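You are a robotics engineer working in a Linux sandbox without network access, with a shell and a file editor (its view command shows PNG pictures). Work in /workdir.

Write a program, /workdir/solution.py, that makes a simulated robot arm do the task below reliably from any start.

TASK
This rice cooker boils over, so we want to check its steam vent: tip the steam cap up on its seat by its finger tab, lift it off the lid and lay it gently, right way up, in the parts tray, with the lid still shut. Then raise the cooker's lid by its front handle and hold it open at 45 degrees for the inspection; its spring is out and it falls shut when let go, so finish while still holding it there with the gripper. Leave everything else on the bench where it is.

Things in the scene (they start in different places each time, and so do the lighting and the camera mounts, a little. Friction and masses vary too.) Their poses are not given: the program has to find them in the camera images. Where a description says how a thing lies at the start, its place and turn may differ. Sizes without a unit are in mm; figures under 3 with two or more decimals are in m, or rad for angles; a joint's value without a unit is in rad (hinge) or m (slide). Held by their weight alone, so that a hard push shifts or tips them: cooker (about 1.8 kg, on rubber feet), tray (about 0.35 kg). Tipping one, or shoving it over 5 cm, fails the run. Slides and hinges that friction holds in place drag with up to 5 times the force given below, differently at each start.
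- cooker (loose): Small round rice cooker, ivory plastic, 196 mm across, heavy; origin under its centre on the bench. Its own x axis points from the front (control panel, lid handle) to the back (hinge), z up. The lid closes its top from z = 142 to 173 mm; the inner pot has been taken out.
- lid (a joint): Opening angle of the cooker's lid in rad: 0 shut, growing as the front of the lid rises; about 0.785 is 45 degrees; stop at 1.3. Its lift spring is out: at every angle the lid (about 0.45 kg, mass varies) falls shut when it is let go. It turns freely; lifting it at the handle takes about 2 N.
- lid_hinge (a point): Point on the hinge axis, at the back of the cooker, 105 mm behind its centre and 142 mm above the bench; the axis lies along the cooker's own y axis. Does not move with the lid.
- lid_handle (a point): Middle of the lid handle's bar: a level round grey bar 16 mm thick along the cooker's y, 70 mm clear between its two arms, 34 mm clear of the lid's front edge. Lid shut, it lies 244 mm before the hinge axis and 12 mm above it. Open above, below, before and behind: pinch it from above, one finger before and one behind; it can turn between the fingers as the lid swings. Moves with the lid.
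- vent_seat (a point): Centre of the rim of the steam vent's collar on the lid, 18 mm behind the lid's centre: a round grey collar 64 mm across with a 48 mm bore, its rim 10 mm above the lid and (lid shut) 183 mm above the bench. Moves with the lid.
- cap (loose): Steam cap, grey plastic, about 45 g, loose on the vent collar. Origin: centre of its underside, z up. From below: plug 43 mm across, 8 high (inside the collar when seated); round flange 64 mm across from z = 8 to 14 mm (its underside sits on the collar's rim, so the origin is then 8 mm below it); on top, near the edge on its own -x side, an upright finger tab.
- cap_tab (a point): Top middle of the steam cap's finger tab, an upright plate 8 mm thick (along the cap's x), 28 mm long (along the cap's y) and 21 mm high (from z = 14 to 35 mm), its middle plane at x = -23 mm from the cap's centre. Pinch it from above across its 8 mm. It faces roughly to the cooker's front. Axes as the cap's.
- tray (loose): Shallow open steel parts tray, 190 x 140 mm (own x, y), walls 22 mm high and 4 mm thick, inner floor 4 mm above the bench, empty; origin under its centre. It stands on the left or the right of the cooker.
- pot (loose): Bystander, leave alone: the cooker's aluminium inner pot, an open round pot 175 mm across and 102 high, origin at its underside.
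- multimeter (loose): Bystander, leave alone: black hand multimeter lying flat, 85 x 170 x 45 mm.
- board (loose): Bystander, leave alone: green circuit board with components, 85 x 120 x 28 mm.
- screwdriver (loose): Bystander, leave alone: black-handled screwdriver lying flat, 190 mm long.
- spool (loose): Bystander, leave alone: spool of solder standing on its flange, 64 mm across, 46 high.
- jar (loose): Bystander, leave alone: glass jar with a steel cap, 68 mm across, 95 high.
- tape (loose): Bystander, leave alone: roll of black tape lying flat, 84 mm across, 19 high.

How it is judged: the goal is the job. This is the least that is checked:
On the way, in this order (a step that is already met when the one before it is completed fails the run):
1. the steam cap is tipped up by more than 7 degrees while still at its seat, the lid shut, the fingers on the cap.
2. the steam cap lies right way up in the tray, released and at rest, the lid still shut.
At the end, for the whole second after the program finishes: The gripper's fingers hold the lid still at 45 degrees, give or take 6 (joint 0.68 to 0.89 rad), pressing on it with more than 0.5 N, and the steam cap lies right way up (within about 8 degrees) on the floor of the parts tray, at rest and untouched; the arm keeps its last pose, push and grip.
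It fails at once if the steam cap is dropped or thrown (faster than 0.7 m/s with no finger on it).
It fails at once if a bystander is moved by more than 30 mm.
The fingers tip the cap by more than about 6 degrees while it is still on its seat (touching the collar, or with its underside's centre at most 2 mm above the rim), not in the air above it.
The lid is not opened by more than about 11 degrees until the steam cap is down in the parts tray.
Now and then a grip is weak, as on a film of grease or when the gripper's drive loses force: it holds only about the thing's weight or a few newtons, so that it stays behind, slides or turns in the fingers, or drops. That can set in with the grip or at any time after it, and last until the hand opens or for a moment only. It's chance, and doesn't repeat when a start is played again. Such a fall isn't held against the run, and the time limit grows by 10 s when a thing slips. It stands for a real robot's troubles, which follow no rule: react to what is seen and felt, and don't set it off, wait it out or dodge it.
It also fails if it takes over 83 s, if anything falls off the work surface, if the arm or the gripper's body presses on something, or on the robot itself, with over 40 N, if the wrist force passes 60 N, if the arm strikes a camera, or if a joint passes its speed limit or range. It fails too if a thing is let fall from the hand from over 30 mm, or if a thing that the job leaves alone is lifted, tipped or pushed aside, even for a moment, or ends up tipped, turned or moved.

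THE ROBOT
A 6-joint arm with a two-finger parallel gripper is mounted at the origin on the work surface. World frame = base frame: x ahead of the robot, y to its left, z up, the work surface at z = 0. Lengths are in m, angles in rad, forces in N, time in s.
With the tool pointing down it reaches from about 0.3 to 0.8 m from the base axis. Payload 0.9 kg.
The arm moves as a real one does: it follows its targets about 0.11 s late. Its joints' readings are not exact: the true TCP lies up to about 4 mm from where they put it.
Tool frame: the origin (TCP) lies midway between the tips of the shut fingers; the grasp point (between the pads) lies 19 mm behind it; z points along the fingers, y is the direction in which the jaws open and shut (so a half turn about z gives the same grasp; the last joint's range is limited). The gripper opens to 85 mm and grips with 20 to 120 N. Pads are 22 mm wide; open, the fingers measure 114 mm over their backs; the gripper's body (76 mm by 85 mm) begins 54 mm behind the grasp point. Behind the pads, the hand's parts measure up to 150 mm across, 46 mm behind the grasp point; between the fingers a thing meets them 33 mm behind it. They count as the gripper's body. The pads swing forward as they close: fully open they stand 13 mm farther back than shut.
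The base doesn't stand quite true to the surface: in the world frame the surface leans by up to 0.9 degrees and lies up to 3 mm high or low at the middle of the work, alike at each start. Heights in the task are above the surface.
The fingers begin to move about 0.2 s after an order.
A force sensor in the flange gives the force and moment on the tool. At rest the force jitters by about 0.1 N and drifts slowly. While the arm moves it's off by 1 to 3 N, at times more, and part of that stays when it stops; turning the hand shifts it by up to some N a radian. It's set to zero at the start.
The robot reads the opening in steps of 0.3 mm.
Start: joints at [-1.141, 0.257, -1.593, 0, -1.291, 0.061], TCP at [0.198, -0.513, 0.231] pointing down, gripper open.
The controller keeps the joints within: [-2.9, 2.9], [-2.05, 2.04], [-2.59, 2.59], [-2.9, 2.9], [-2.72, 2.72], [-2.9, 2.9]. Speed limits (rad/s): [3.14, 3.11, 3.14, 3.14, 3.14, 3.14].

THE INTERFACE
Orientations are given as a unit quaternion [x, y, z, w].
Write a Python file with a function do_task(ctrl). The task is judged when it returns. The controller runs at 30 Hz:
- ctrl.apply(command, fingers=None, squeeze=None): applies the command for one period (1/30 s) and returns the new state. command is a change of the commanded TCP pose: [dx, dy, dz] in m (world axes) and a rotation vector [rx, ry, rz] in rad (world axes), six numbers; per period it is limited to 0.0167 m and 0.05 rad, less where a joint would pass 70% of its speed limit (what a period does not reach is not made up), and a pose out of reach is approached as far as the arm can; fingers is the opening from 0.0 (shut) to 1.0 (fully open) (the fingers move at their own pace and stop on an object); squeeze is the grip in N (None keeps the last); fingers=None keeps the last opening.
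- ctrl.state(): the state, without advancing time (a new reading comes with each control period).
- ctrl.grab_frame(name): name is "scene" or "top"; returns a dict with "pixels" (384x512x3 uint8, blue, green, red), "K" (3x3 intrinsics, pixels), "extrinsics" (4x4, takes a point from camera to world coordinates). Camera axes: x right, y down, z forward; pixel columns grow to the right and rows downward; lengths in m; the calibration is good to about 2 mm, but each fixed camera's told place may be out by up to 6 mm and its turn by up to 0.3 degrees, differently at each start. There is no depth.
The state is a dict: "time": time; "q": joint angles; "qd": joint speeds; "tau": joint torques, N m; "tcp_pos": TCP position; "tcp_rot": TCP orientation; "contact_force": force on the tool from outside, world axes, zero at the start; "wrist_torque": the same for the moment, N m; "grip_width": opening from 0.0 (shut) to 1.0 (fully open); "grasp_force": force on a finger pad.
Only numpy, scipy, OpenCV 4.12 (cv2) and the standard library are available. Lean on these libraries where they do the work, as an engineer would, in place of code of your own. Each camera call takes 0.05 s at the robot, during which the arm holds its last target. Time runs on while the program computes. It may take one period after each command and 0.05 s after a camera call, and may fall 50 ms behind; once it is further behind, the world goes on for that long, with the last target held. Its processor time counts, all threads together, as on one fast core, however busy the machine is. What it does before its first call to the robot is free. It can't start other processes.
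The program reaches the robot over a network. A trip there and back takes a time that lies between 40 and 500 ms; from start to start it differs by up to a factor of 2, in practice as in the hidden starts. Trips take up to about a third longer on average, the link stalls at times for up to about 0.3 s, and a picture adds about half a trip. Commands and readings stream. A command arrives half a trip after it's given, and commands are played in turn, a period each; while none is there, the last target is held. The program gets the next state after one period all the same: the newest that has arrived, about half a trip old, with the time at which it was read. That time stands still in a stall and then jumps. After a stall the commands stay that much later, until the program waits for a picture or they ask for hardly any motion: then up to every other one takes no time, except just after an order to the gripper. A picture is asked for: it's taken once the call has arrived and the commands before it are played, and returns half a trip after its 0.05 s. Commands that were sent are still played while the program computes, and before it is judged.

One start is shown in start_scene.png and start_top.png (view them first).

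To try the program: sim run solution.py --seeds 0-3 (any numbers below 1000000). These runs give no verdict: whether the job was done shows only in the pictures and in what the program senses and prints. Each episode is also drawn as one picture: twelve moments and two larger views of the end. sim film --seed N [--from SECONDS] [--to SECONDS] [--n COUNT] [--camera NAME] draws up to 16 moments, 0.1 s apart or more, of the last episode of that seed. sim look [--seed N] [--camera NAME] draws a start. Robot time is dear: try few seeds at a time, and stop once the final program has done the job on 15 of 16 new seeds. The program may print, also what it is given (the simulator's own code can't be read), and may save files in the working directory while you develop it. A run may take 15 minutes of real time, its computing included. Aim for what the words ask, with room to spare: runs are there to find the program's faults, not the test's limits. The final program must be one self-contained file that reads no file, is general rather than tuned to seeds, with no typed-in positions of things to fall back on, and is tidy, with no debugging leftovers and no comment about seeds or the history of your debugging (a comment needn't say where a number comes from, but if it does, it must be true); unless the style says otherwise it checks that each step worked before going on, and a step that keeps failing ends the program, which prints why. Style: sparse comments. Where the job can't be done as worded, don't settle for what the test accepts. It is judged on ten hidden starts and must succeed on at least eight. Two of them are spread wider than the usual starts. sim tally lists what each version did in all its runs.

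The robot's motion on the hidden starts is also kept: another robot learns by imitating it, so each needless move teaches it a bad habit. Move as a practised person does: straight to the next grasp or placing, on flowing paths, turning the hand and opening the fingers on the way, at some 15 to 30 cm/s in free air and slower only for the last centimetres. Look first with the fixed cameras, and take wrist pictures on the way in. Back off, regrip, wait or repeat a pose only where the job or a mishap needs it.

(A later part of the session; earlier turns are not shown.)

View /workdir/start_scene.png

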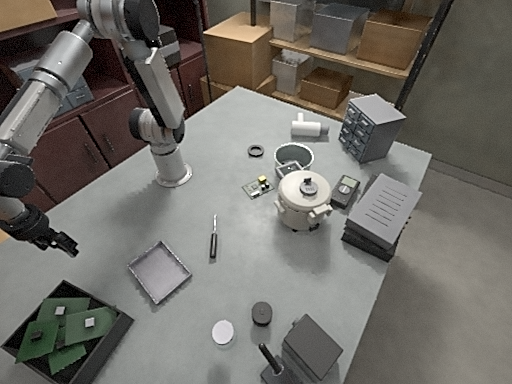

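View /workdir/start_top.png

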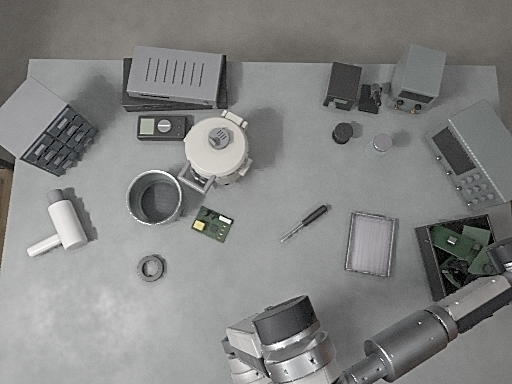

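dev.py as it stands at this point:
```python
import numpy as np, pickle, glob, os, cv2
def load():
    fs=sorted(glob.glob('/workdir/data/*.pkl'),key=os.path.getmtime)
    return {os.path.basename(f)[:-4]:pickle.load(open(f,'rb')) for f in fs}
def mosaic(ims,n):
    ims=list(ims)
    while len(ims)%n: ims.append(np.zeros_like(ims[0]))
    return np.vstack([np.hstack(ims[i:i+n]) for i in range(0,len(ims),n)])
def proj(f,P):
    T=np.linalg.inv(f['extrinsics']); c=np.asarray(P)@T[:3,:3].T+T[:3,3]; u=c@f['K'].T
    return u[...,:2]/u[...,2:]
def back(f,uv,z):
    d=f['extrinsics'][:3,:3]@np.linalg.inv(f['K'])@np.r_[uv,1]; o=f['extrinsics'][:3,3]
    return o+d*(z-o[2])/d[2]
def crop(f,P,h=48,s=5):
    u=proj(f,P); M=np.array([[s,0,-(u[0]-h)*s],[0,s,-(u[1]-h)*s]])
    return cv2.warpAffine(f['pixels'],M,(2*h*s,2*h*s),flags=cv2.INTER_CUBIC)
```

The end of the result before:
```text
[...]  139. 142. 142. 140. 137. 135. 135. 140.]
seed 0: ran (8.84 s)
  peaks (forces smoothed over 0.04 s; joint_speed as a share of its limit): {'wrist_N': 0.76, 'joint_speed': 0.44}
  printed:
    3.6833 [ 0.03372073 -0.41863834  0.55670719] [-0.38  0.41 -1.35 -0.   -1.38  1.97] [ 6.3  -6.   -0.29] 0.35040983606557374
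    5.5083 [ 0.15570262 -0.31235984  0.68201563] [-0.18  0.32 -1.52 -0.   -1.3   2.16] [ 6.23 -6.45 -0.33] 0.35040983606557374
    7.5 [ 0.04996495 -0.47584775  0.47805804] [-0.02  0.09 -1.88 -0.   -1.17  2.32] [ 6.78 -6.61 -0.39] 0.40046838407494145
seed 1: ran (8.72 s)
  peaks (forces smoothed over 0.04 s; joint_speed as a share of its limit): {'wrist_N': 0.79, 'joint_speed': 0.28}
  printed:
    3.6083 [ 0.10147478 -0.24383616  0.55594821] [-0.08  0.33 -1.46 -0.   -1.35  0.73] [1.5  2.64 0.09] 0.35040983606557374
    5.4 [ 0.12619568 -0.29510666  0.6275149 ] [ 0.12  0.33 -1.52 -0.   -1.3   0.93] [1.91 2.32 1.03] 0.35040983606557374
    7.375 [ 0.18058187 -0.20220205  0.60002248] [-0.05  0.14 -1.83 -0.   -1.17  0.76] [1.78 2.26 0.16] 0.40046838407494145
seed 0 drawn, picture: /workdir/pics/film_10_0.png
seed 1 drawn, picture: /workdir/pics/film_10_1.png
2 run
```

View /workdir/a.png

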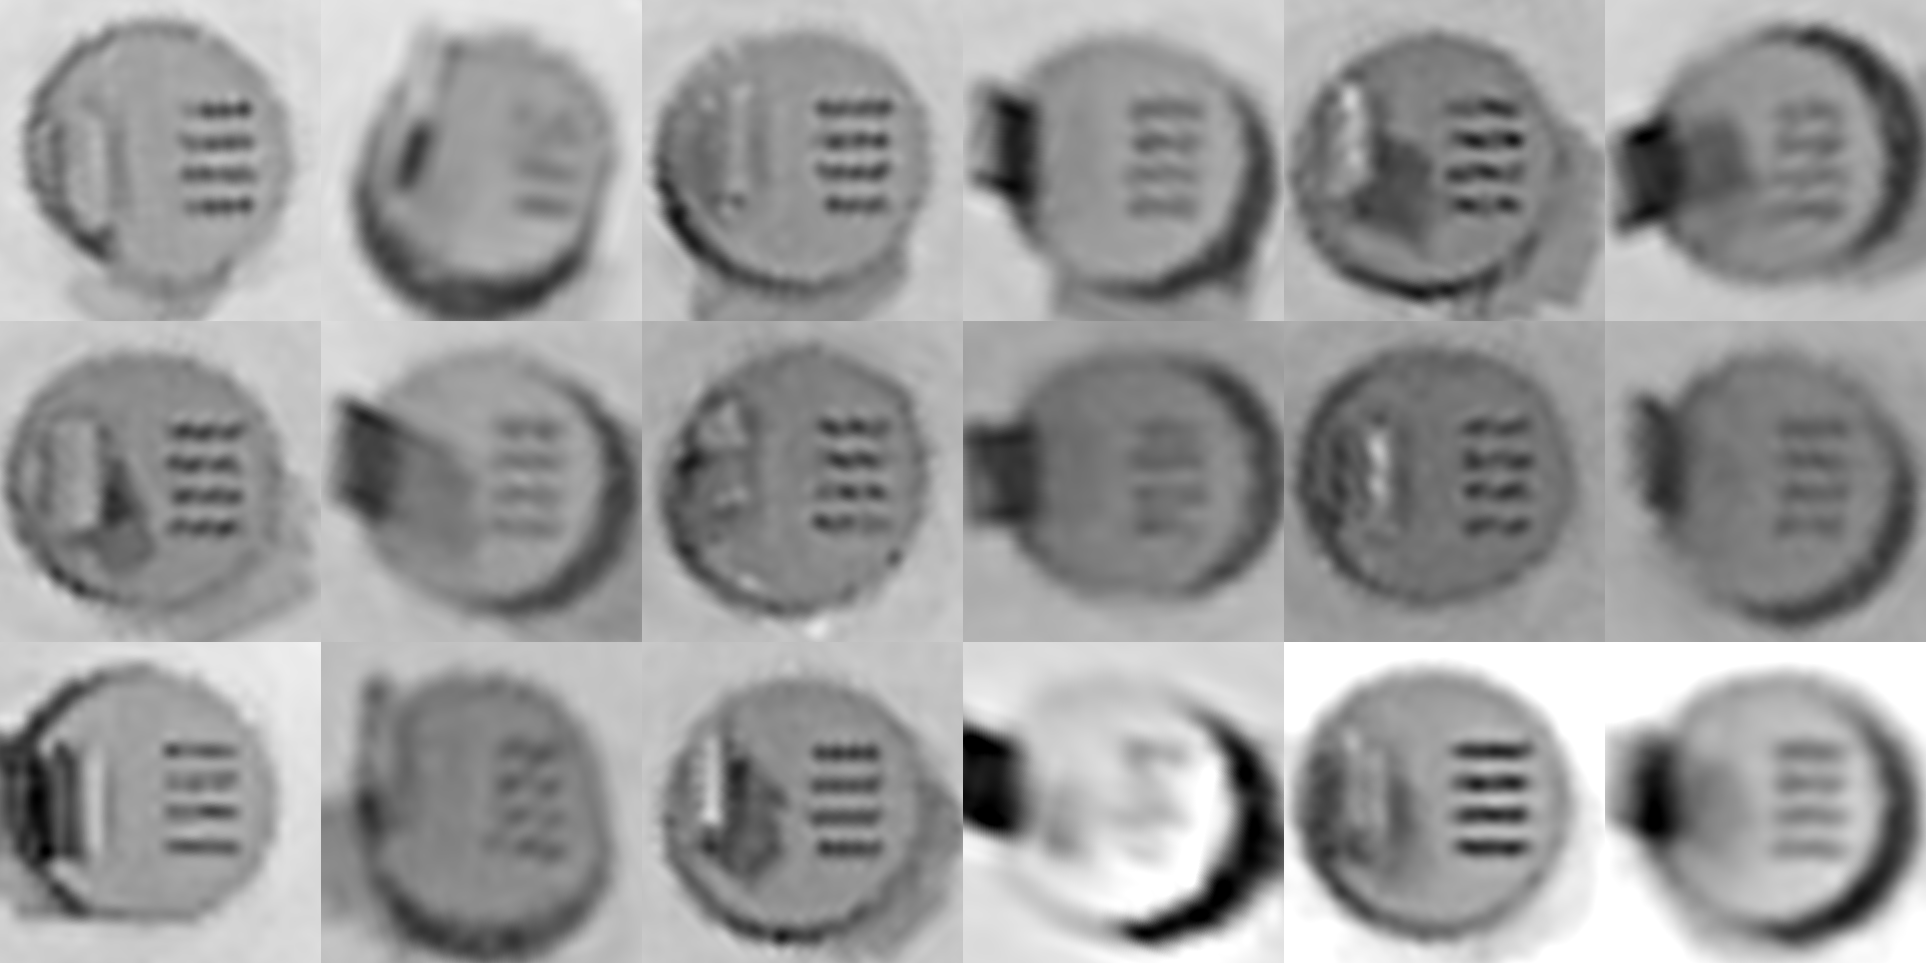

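```bash
cd /workdir; cat > t4.py <<'E'
from dev import *
ims=[]
for t in('483377','729554'):
    log,pics=pickle.load(open(f'ex_{t}.pk','rb'))
    for n in('scene','top'):
      for s,f in pics[1:]:
        im=crop(f[n],s['tcp_pos']+[0,0,.02],60,4);u=(proj(f[n],s['tcp_pos'])-proj(f[n],s['tcp_pos']+[0,0,.02])+60)*4
        cv2.circle(im,tuple(u.astype(int).tolist()),2,(0,0,255),-1);ims.append(im)
cv2.imwrite('a.png',mosaic(ims,3))
np.set_printoptions(precision=2,suppress=True,linewidth=150)
for P,s in log[:130:3]:print(round(s['time'],2),P*1e3,(s['tcp_pos']-P)*1e3,s['contact_force'],s['wrist_torque'],round(s['grip_width']*85,1))
E
python3 t4.py
```

View /workdir/a.png

View /workdir/pics/film_10_0.png

```text
0.35 [ 198.18 -512.73  230.74] [-0.01 -0.01 -0.  ] [-0.06  0.19  0.24] [ 0.  0. -0.] 85.1
0.45 [ 198.71 -512.13  230.76] [-0.53 -0.6  -0.03] [-0.01  0.02  0.32] [-0.01  0.01 -0.01] 85.1
0.55 [ 200.86 -509.69  230.87] [-2.69 -3.05 -0.13] [-0.04  0.02  0.37] [-0. -0.  0.] 85.1
0.64 [ 205.52 -504.42  231.11] [-7.22 -8.29 -0.04] [-0.11  0.19 -0.39] [-0.    0.02  0.  ] 80.6
0.74 [ 213.26 -495.64  231.5 ] [-12.95 -15.01   0.3 ] [-0.84  0.32 -0.75] [-0.02  0.01 -0.01] 67.2
0.84 [ 224.42 -483.    232.06] [-19.51 -21.77  -0.22] [-0.25 -0.22  0.84] [-0.02  0.02  0.01] 52.5
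0.95 [ 239.1  -466.38  232.8 ] [-25.81 -29.19  -0.7 ] [-0.27  0.32 -0.06] [-0.03  0.02  0.  ] 36.0
1.05 [ 257.18 -445.89  233.71] [-32.48 -36.87  -1.09] [-1.31 -0.68  0.97] [-0.02  0.02  0.  ] 29.8
1.14 [ 278.39 -421.85  234.78] [-40.28 -45.82  -1.37] [-1.94  0.12 -1.43] [-0.02  0.02  0.  ] 29.8
1.25 [ 302.32 -394.75  235.98] [-45.11 -51.36  -1.42] [0.29 0.27 0.58] [-0.01  0.01  0.01] 29.8
1.35 [ 328.41 -365.19  237.3 ] [-51.38 -58.59  -1.63] [-0.33  0.04  0.6 ] [-0.03  0.03  0.  ] 29.8
1.45 [ 356.04 -333.89  238.69] [-55.59 -63.45  -1.76] [ 2.49  1.94 -0.92] [-0.02  0.01  0.02] 29.8
1.55 [ 384.51 -301.63  240.13] [-57.9  -66.68  -1.66] [0.08 1.88 0.16] [-0.01  0.01  0.02] 29.8
1.65 [ 413.11 -269.23  241.57] [-59.39 -69.33  -1.55] [-0.66  3.04 -0.79] [0.   0.01 0.02] 29.8
1.75 [ 441.09 -237.52  242.98] [-60.75 -70.03  -2.31] [ 0.05  1.27 -1.27] [-0.01 -0.01  0.01] 29.8
1.85 [ 467.77 -207.3   244.32] [-60.24 -67.22  -1.49] [1.92 2.15 4.04] [ 0.02 -0.    0.03] 29.8
1.95 [ 492.48 -179.31  245.57] [-56.72 -63.34  -0.47] [ 3.22  2.65 -1.09] [ 0.02 -0.01  0.03] 29.8
2.05 [ 514.65 -154.19  246.69] [-52.05 -57.81  -0.25] [1.37 1.72 0.25] [ 0.03 -0.02  0.04] 29.8
2.14 [ 533.82 -132.47  247.65] [-48.24 -53.26  -0.14] [ 1.48  4.62 -0.81] [ 0.04 -0.01  0.02] 29.8
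2.23 [ 549.65 -114.54  248.45] [-43.11 -47.21   0.06] [ 4.6   2.32 -1.05] [ 0.02 -0.02  0.04] 29.8
2.35 [ 561.98 -100.57  249.07] [-32.26 -34.64   0.5 ] [2.14 2.73 0.67] [ 0.04 -0.02  0.05] 29.8
2.45 [570.84 -90.53 249.52] [-24.76 -25.95   0.77] [1.74 0.78 0.17] [ 0.05 -0.02  0.05] 29.8
2.55 [576.47 -84.15 249.8 ] [-17.52 -17.6    1.06] [ 1.9   2.84 -0.67] [ 0.04 -0.03  0.04] 29.8
2.65 [579.38 -80.86 249.95] [-10.64 -10.51   1.12] [2.23 2.45 1.09] [ 0.03 -0.03  0.04] 29.8
2.75 [580.33 -79.78 250.  ] [-5.16 -5.05  0.74] [2.14 1.85 0.61] [ 0.03 -0.02  0.05] 29.8
2.85 [580.4 -79.7 250. ] [-1.76 -1.7   0.54] [2.02 2.   0.31] [ 0.03 -0.02  0.03] 29.8
2.95 [580.4 -79.7 250. ] [-0.4  -0.49  0.58] [ 0.72  1.97 -0.05] [ 0.02 -0.02  0.03] 29.8
3.03 [580.4 -79.7 250. ] [-0.15 -0.39  0.68] [1.41 2.18 0.24] [ 0.01 -0.01  0.03] 29.8
3.15 [580.4 -79.7 250. ] [-0.06 -0.53  0.78] [1.44 2.29 0.29] [ 0.01 -0.01  0.04] 29.8
3.64 [580.4  -79.66 249.99] [ 0.11 -0.28  0.56] [ 1.84  2.59 -0.07] [ 0.01 -0.02  0.04] 29.8
3.74 [580.33 -77.46 249.52] [ 0.18 -2.47  1.03] [1.6  2.62 0.1 ] [ 0.02 -0.01  0.04] 29.8
3.84 [580.09 -69.59 247.83] [  0.46 -10.11   2.71] [ 1.32  2.37 -0.16] [ 0.   -0.01  0.04] 29.8
3.93 [579.64 -55.24 244.75] [  1.2  -22.35   5.81] [ 1.14  1.75 -0.67] [-0.03 -0.01  0.06] 29.8
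4.03 [579.04 -35.83 240.59] [  2.   -34.93   8.49] [-0.13  1.39 -0.25] [-0.03 -0.01  0.02] 29.8
4.14 [578.37 -14.17 235.94] [  1.72 -39.72   7.26] [2.26 2.68 0.62] [-0.02 -0.01  0.04] 29.8
4.23 [577.74   6.35 231.54] [  1.57 -42.11   7.93] [ 2.45  0.84 -0.88] [-0.   -0.01  0.05] 29.8
4.33 [577.24  22.63 228.05] [  1.49 -38.5    7.58] [1.48 1.82 0.11] [ 0.01 -0.    0.03] 29.8
4.43 [576.93  32.7  225.89] [  1.02 -26.13   5.46] [1.93 1.86 0.28] [ 0.05 -0.01  0.04] 29.8
4.54 [576.81  36.52 225.07] [  0.62 -13.34   3.79] [2.52 2.46 0.6 ] [ 0.04 -0.    0.05] 29.8
4.64 [576.8   36.83 225.  ] [ 0.38 -4.61  2.58] [2.63 1.84 0.57] [ 0.05 -0.    0.03] 29.8
4.73 [576.8   36.83 225.  ] [ 0.25 -0.79  2.03] [1.99 2.53 0.12] [ 0.04 -0.01  0.05] 29.8
4.83 [576.8   36.83 225.  ] [ 0.24 -0.28  1.84] [1.92 2.32 0.6 ] [ 0.01 -0.02  0.04] 29.8
4.93 [576.8   36.83 225.  ] [ 0.24 -0.28  1.78] [1.8  2.06 0.62] [ 0.   -0.02  0.04] 29.8
5.44 [576.78  36.81 224.99] [ 0.15 -0.28  0.62] [2.05 2.4  1.27] [ 0.   -0.02  0.04] 29.8
```

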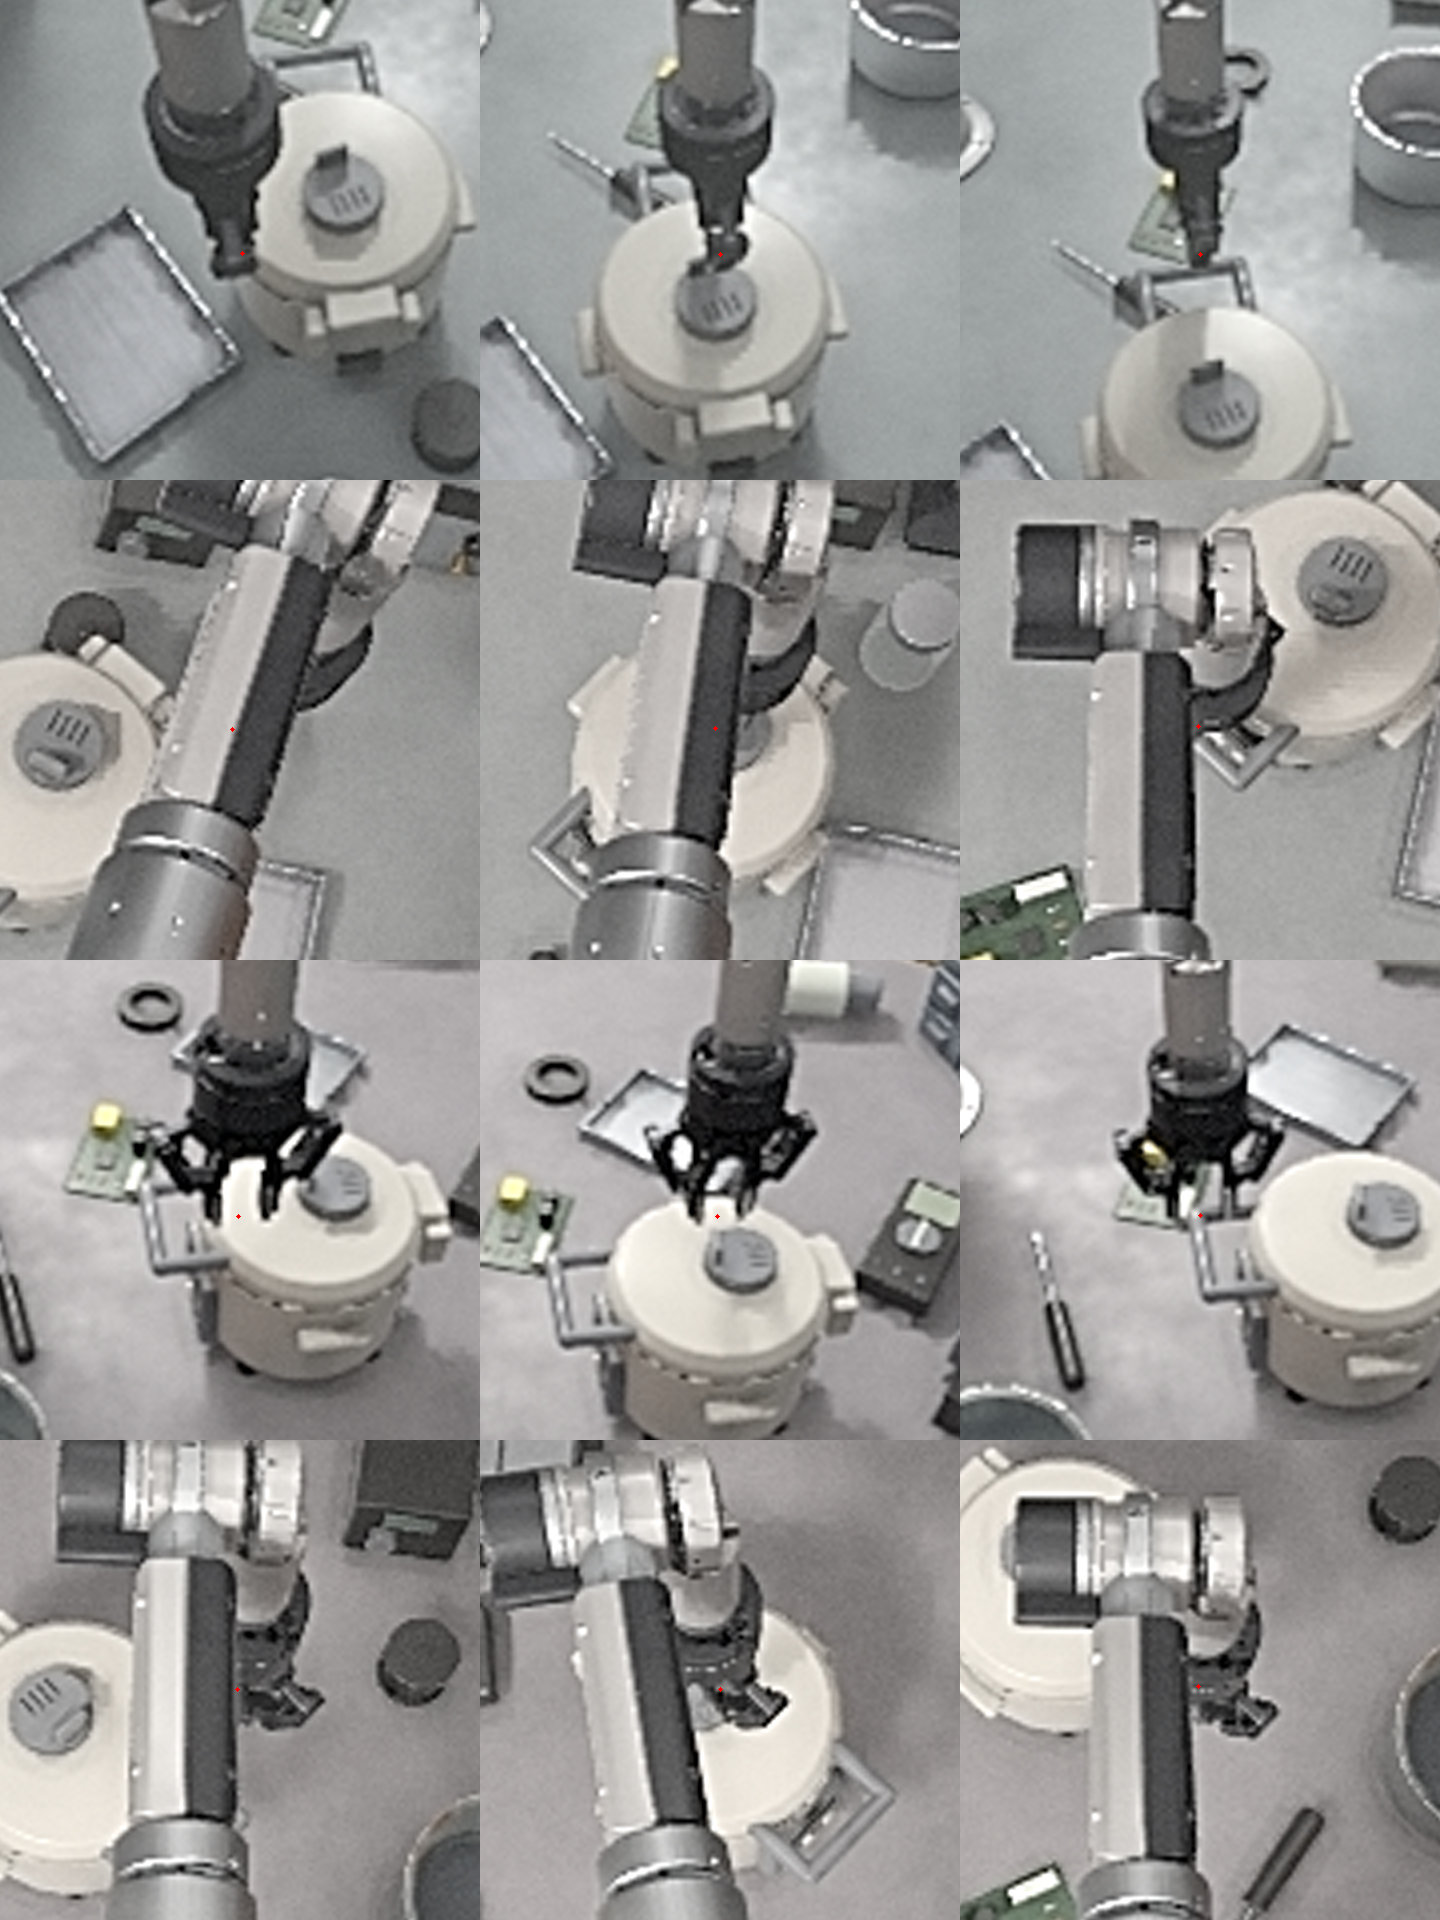

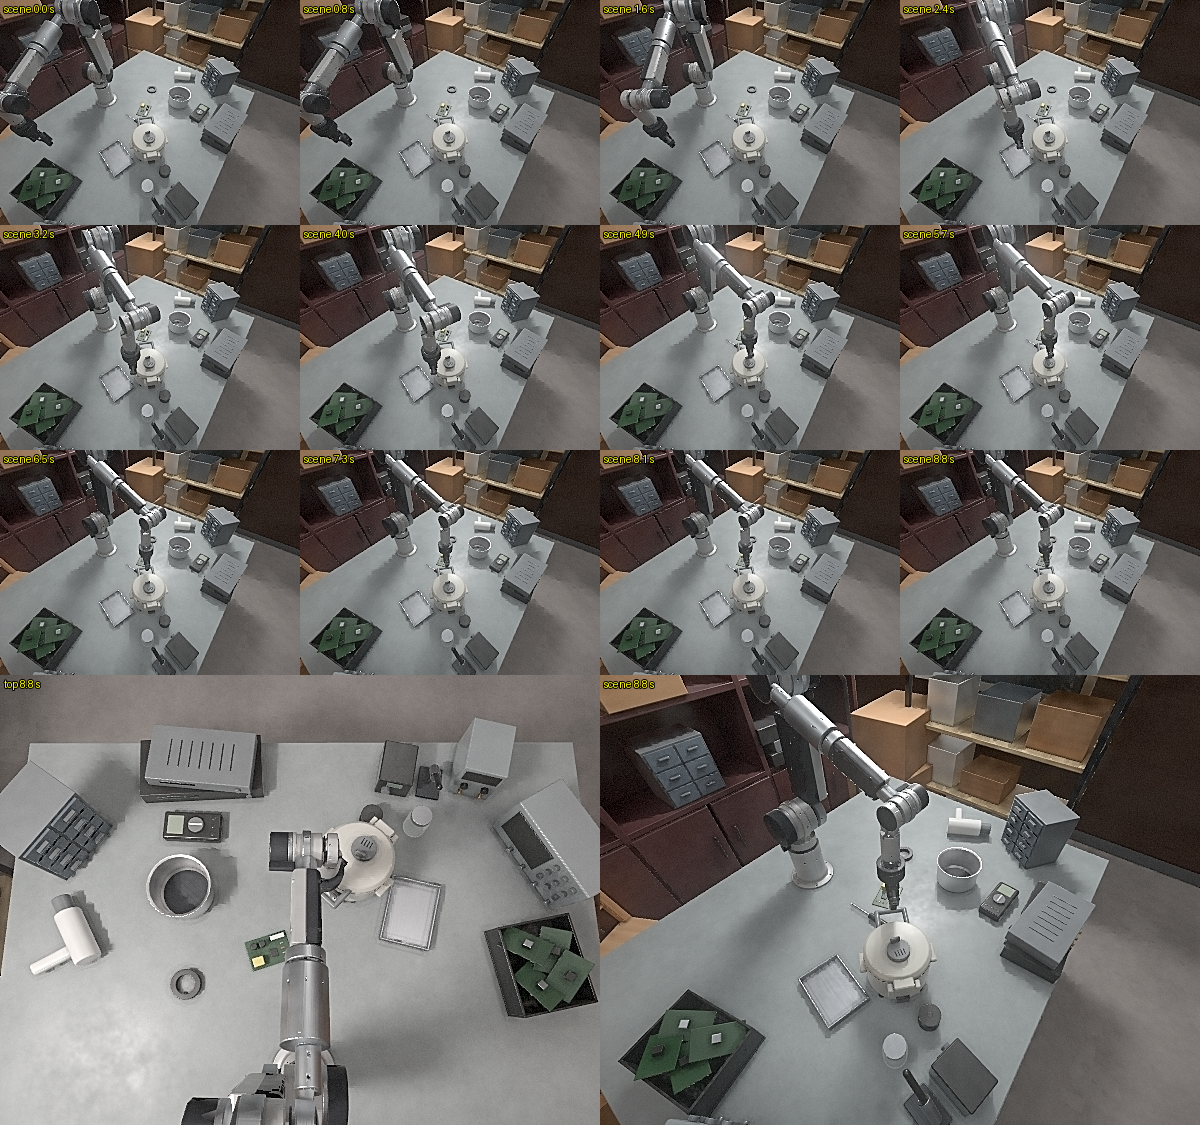

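```bash
cd /workdir; cat > ex2.py <<'E'
import numpy as np,pickle
from scipy.spatial.transform import Rotation as R
def do_task(ctrl):
    s=ctrl.state();f={n:ctrl.grab_frame(n) for n in('top','scene')}
    tag="%06d"%(int(f['top']['extrinsics'][0,3]*1e8)%1000000)
    P=s['tcp_pos'].copy();Q=R.from_quat(s['tcp_rot']);pics=[(s,f['scene'])]
    def go(p,yaw,T,g):
        nonlocal P,Q
        ex=np.array([np.cos(yaw),np.sin(yaw),0]);RT=R.from_matrix(np.c_[np.cross(-ex,[0,0,-1]),-ex,[0,0,-1]])
        n=int(T*30);d=p-P;r=(RT*Q.inv()).as_rotvec();u=np.linspace(0,1,n+1);u=np.diff(u**3*(10-15*u+6*u*u))
        for k in u: ctrl.apply(np.r_[d*k,r*k],g)
        Q=RT;P=np.array(p)
        for i in range(5):ctrl.apply(np.zeros(6),g)
        f=ctrl.grab_frame('scene');s=ctrl.state();pics.append((s,f))
    p={'726258':[.52,-.16,.235],'442533':[.45,-.12,.25]}[tag]
    for i,y in enumerate(np.radians(np.arange(75,-76,-15))): go(p,y,.4 if i else 2.4,26/85)
    pickle.dump(pics,open(f'/workdir/gr_{tag}.pk','wb'))
E
sim run ex2.py --seeds 5 | tail -4; python3 -c "
from dev import *
pics=pickle.load(open('gr_726258.pk','rb'))
cv2.imwrite('a.png',mosaic([crop(f,s['tcp_pos']+[0,0,.08],40,6) for s,f in pics[1:]],4))"
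```

View /workdir/a.png

```text
seed 5: ran (13.1 s)
  peaks (forces smoothed over 0.04 s; joint_speed as a share of its limit): {'wrist_N': 1.42, 'joint_speed': 0.32}
seed 5 drawn, picture: /workdir/pics/film_11_5.png
1 run
```

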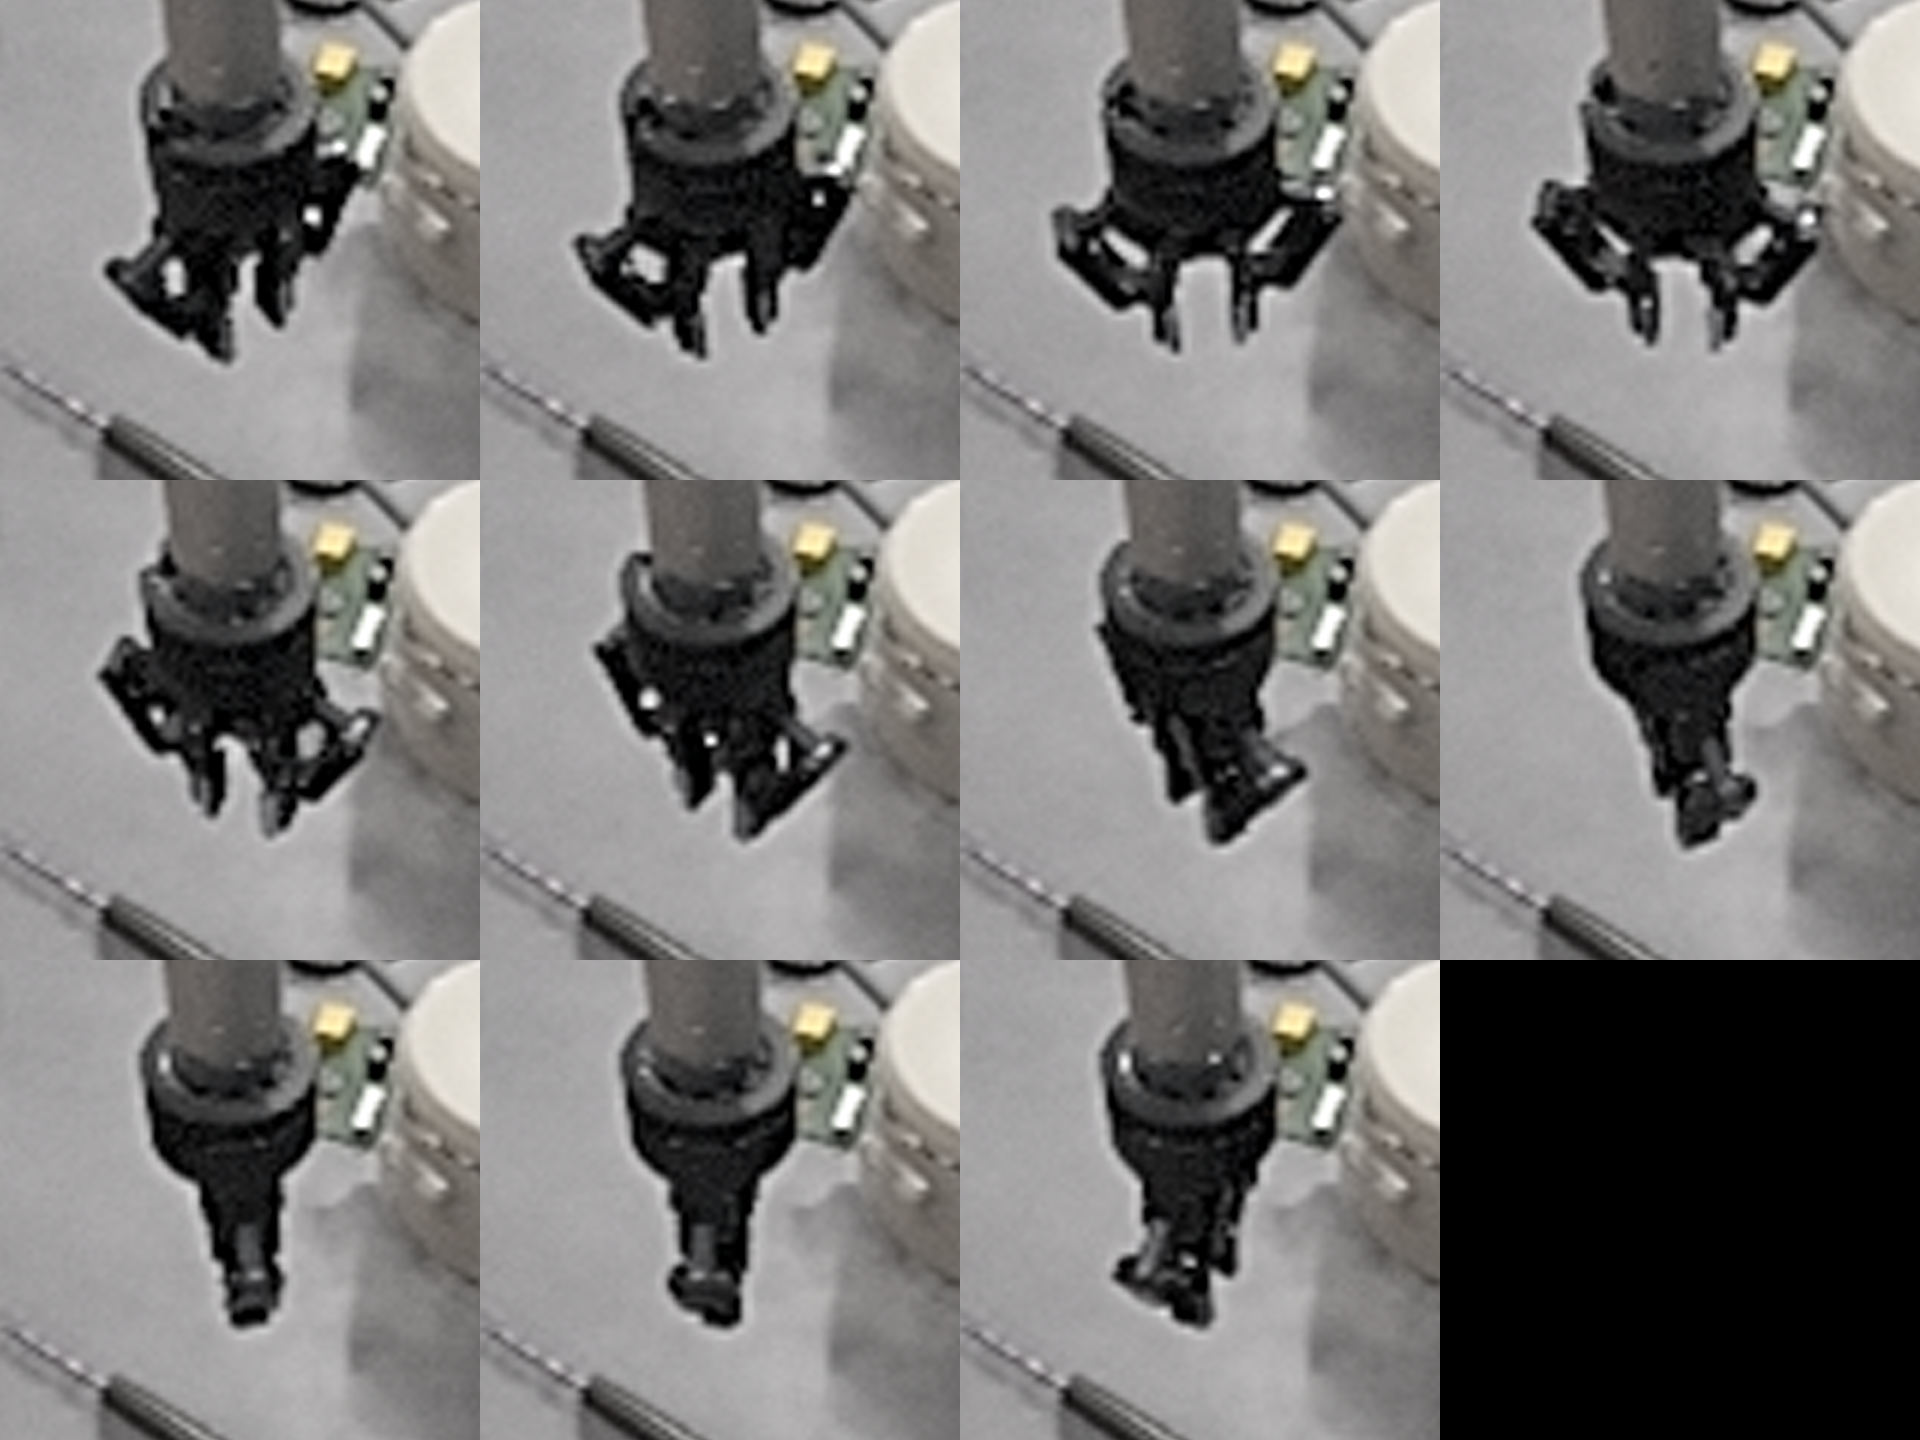

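```bash
cd /workdir; cat > t5.py <<'E'
from dev import *
from scipy.spatial.transform import Rotation as R
from scipy.optimize import least_squares
pics=pickle.load(open('gr_726258.pk','rb'));bg=pics[0][1];pics=pics[1:]
S=4;H=36
def bar(y0,h0,y1,h1,t,w):
    d=np.array([y1-y0,h1-h0]);n=np.array([-d[1],d[0]])/np.linalg.norm(d)*t
    return np.array([[x,y+k*n[0],-h-k*n[1]] for x in(-w,w) for y,h in((y0,h0),(y1,h1)) for k in(-1,1)])
def oval(a,b,h):
    t=np.arange(24)*np.pi/12;return np.c_[a*np.cos(t),b*np.sin(t),t*0-h]
x0=np.array([0,0, 3.5,11, 24,28,28,50,6,8, 38,45,68,82,6,10, 68,85,30,102,6,8, 27,50,13,95,6,18, 18,38,80, 37,38,120,38,38,150.])
def parts(x):
    L=[bar(13+x[2],1.3,13+x[2],38,x[2],x[3])]+[bar(*x[i:i+6]) for i in(4,10,16,22)]
    L+= [p*[1,-1,1] for p in L]
    L.append(np.vstack([[[a*x[28],b*x[29],-x[30]] for a in(1,-1) for b in(1,-1)],oval(*x[31:34]),oval(*x[34:37])]))
    return [p*1e-3 for p in L]
def render(x,s,f):
    m=np.zeros((2*H*S,2*H*S),'u1');c=proj(f,s['tcp_pos']+[0,0,.06]);r=R.from_quat(s['tcp_rot'])
    for p in parts(x):
        u=(proj(f,r.apply(p)+s['tcp_pos'])+x[:2]/3-c+H)*S
        cv2.fillConvexPoly(m,cv2.convexHull(np.round(u*16).astype('i4')),255,cv2.LINE_AA,4)
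    return cv2.GaussianBlur(m.astype('f4')/255,(0,0),2)
T=[];W=[]
for s,f in pics:
    c=s['tcp_pos']+[0,0,.06];a=crop(f,c,H,S).mean(2);b=crop(bg,c,H,S).mean(2)
    T.append(np.clip((.9*b-a)/np.maximum(.9*b-55,20),0,1));w=(b>110)*1.;w[:int(proj(f,s['tcp_pos']+[0,0,.135])[1]-proj(f,c)[1]+H)*S]=0;W.append(w)
def res(x): return np.concatenate([((render(x,*p)-t)*w)[::3,::3].ravel() for p,t,w in zip(pics,T,W)]+[(x-x0)*.1])
def jac(x): return np.array([(res(x+e*.5)-res(x-e*.5)) for e in np.eye(len(x))]).T
r=least_squares(res,x0,jac,max_nfev=25,verbose=1);x=r.x;print(np.round(x,1).tolist())
ims=[]
for p in pics:
    im=crop(p[1],p[0]['tcp_pos']+[0,0,.06],H,S);m=(render(x,*p)>.5).astype('u1')
    cv2.drawContours(im,cv2.findContours(m,cv2.RETR_LIST,1)[0],-1,(0,0,255));ims.append(im)
cv2.imwrite('a.png',mosaic(ims,4))
E
python3 t5.py
```

View /workdir/a.png

```text
The maximum number of function evaluations is exceeded.
Function evaluations 25, initial cost 1.6392e+03, final cost 2.7641e+02, first-order optimality 4.41e-01.
[-0.8, -2.8, 3.0, 8.2, 19.3, 7.5, 26.8, 52.7, 4.6, 5.9, 36.8, 46.6, 60.2, 94.4, 4.7, 11.6, 60.2, 83.3, 30.5, 110.6, 0.9, 6.3, 20.0, 49.4, 11.8, 92.2, 3.9, 13.7, 7.3, 20.4, 72.5, 15.5, 41.5, 102.6, 36.5, 34.4, 134.8]
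```

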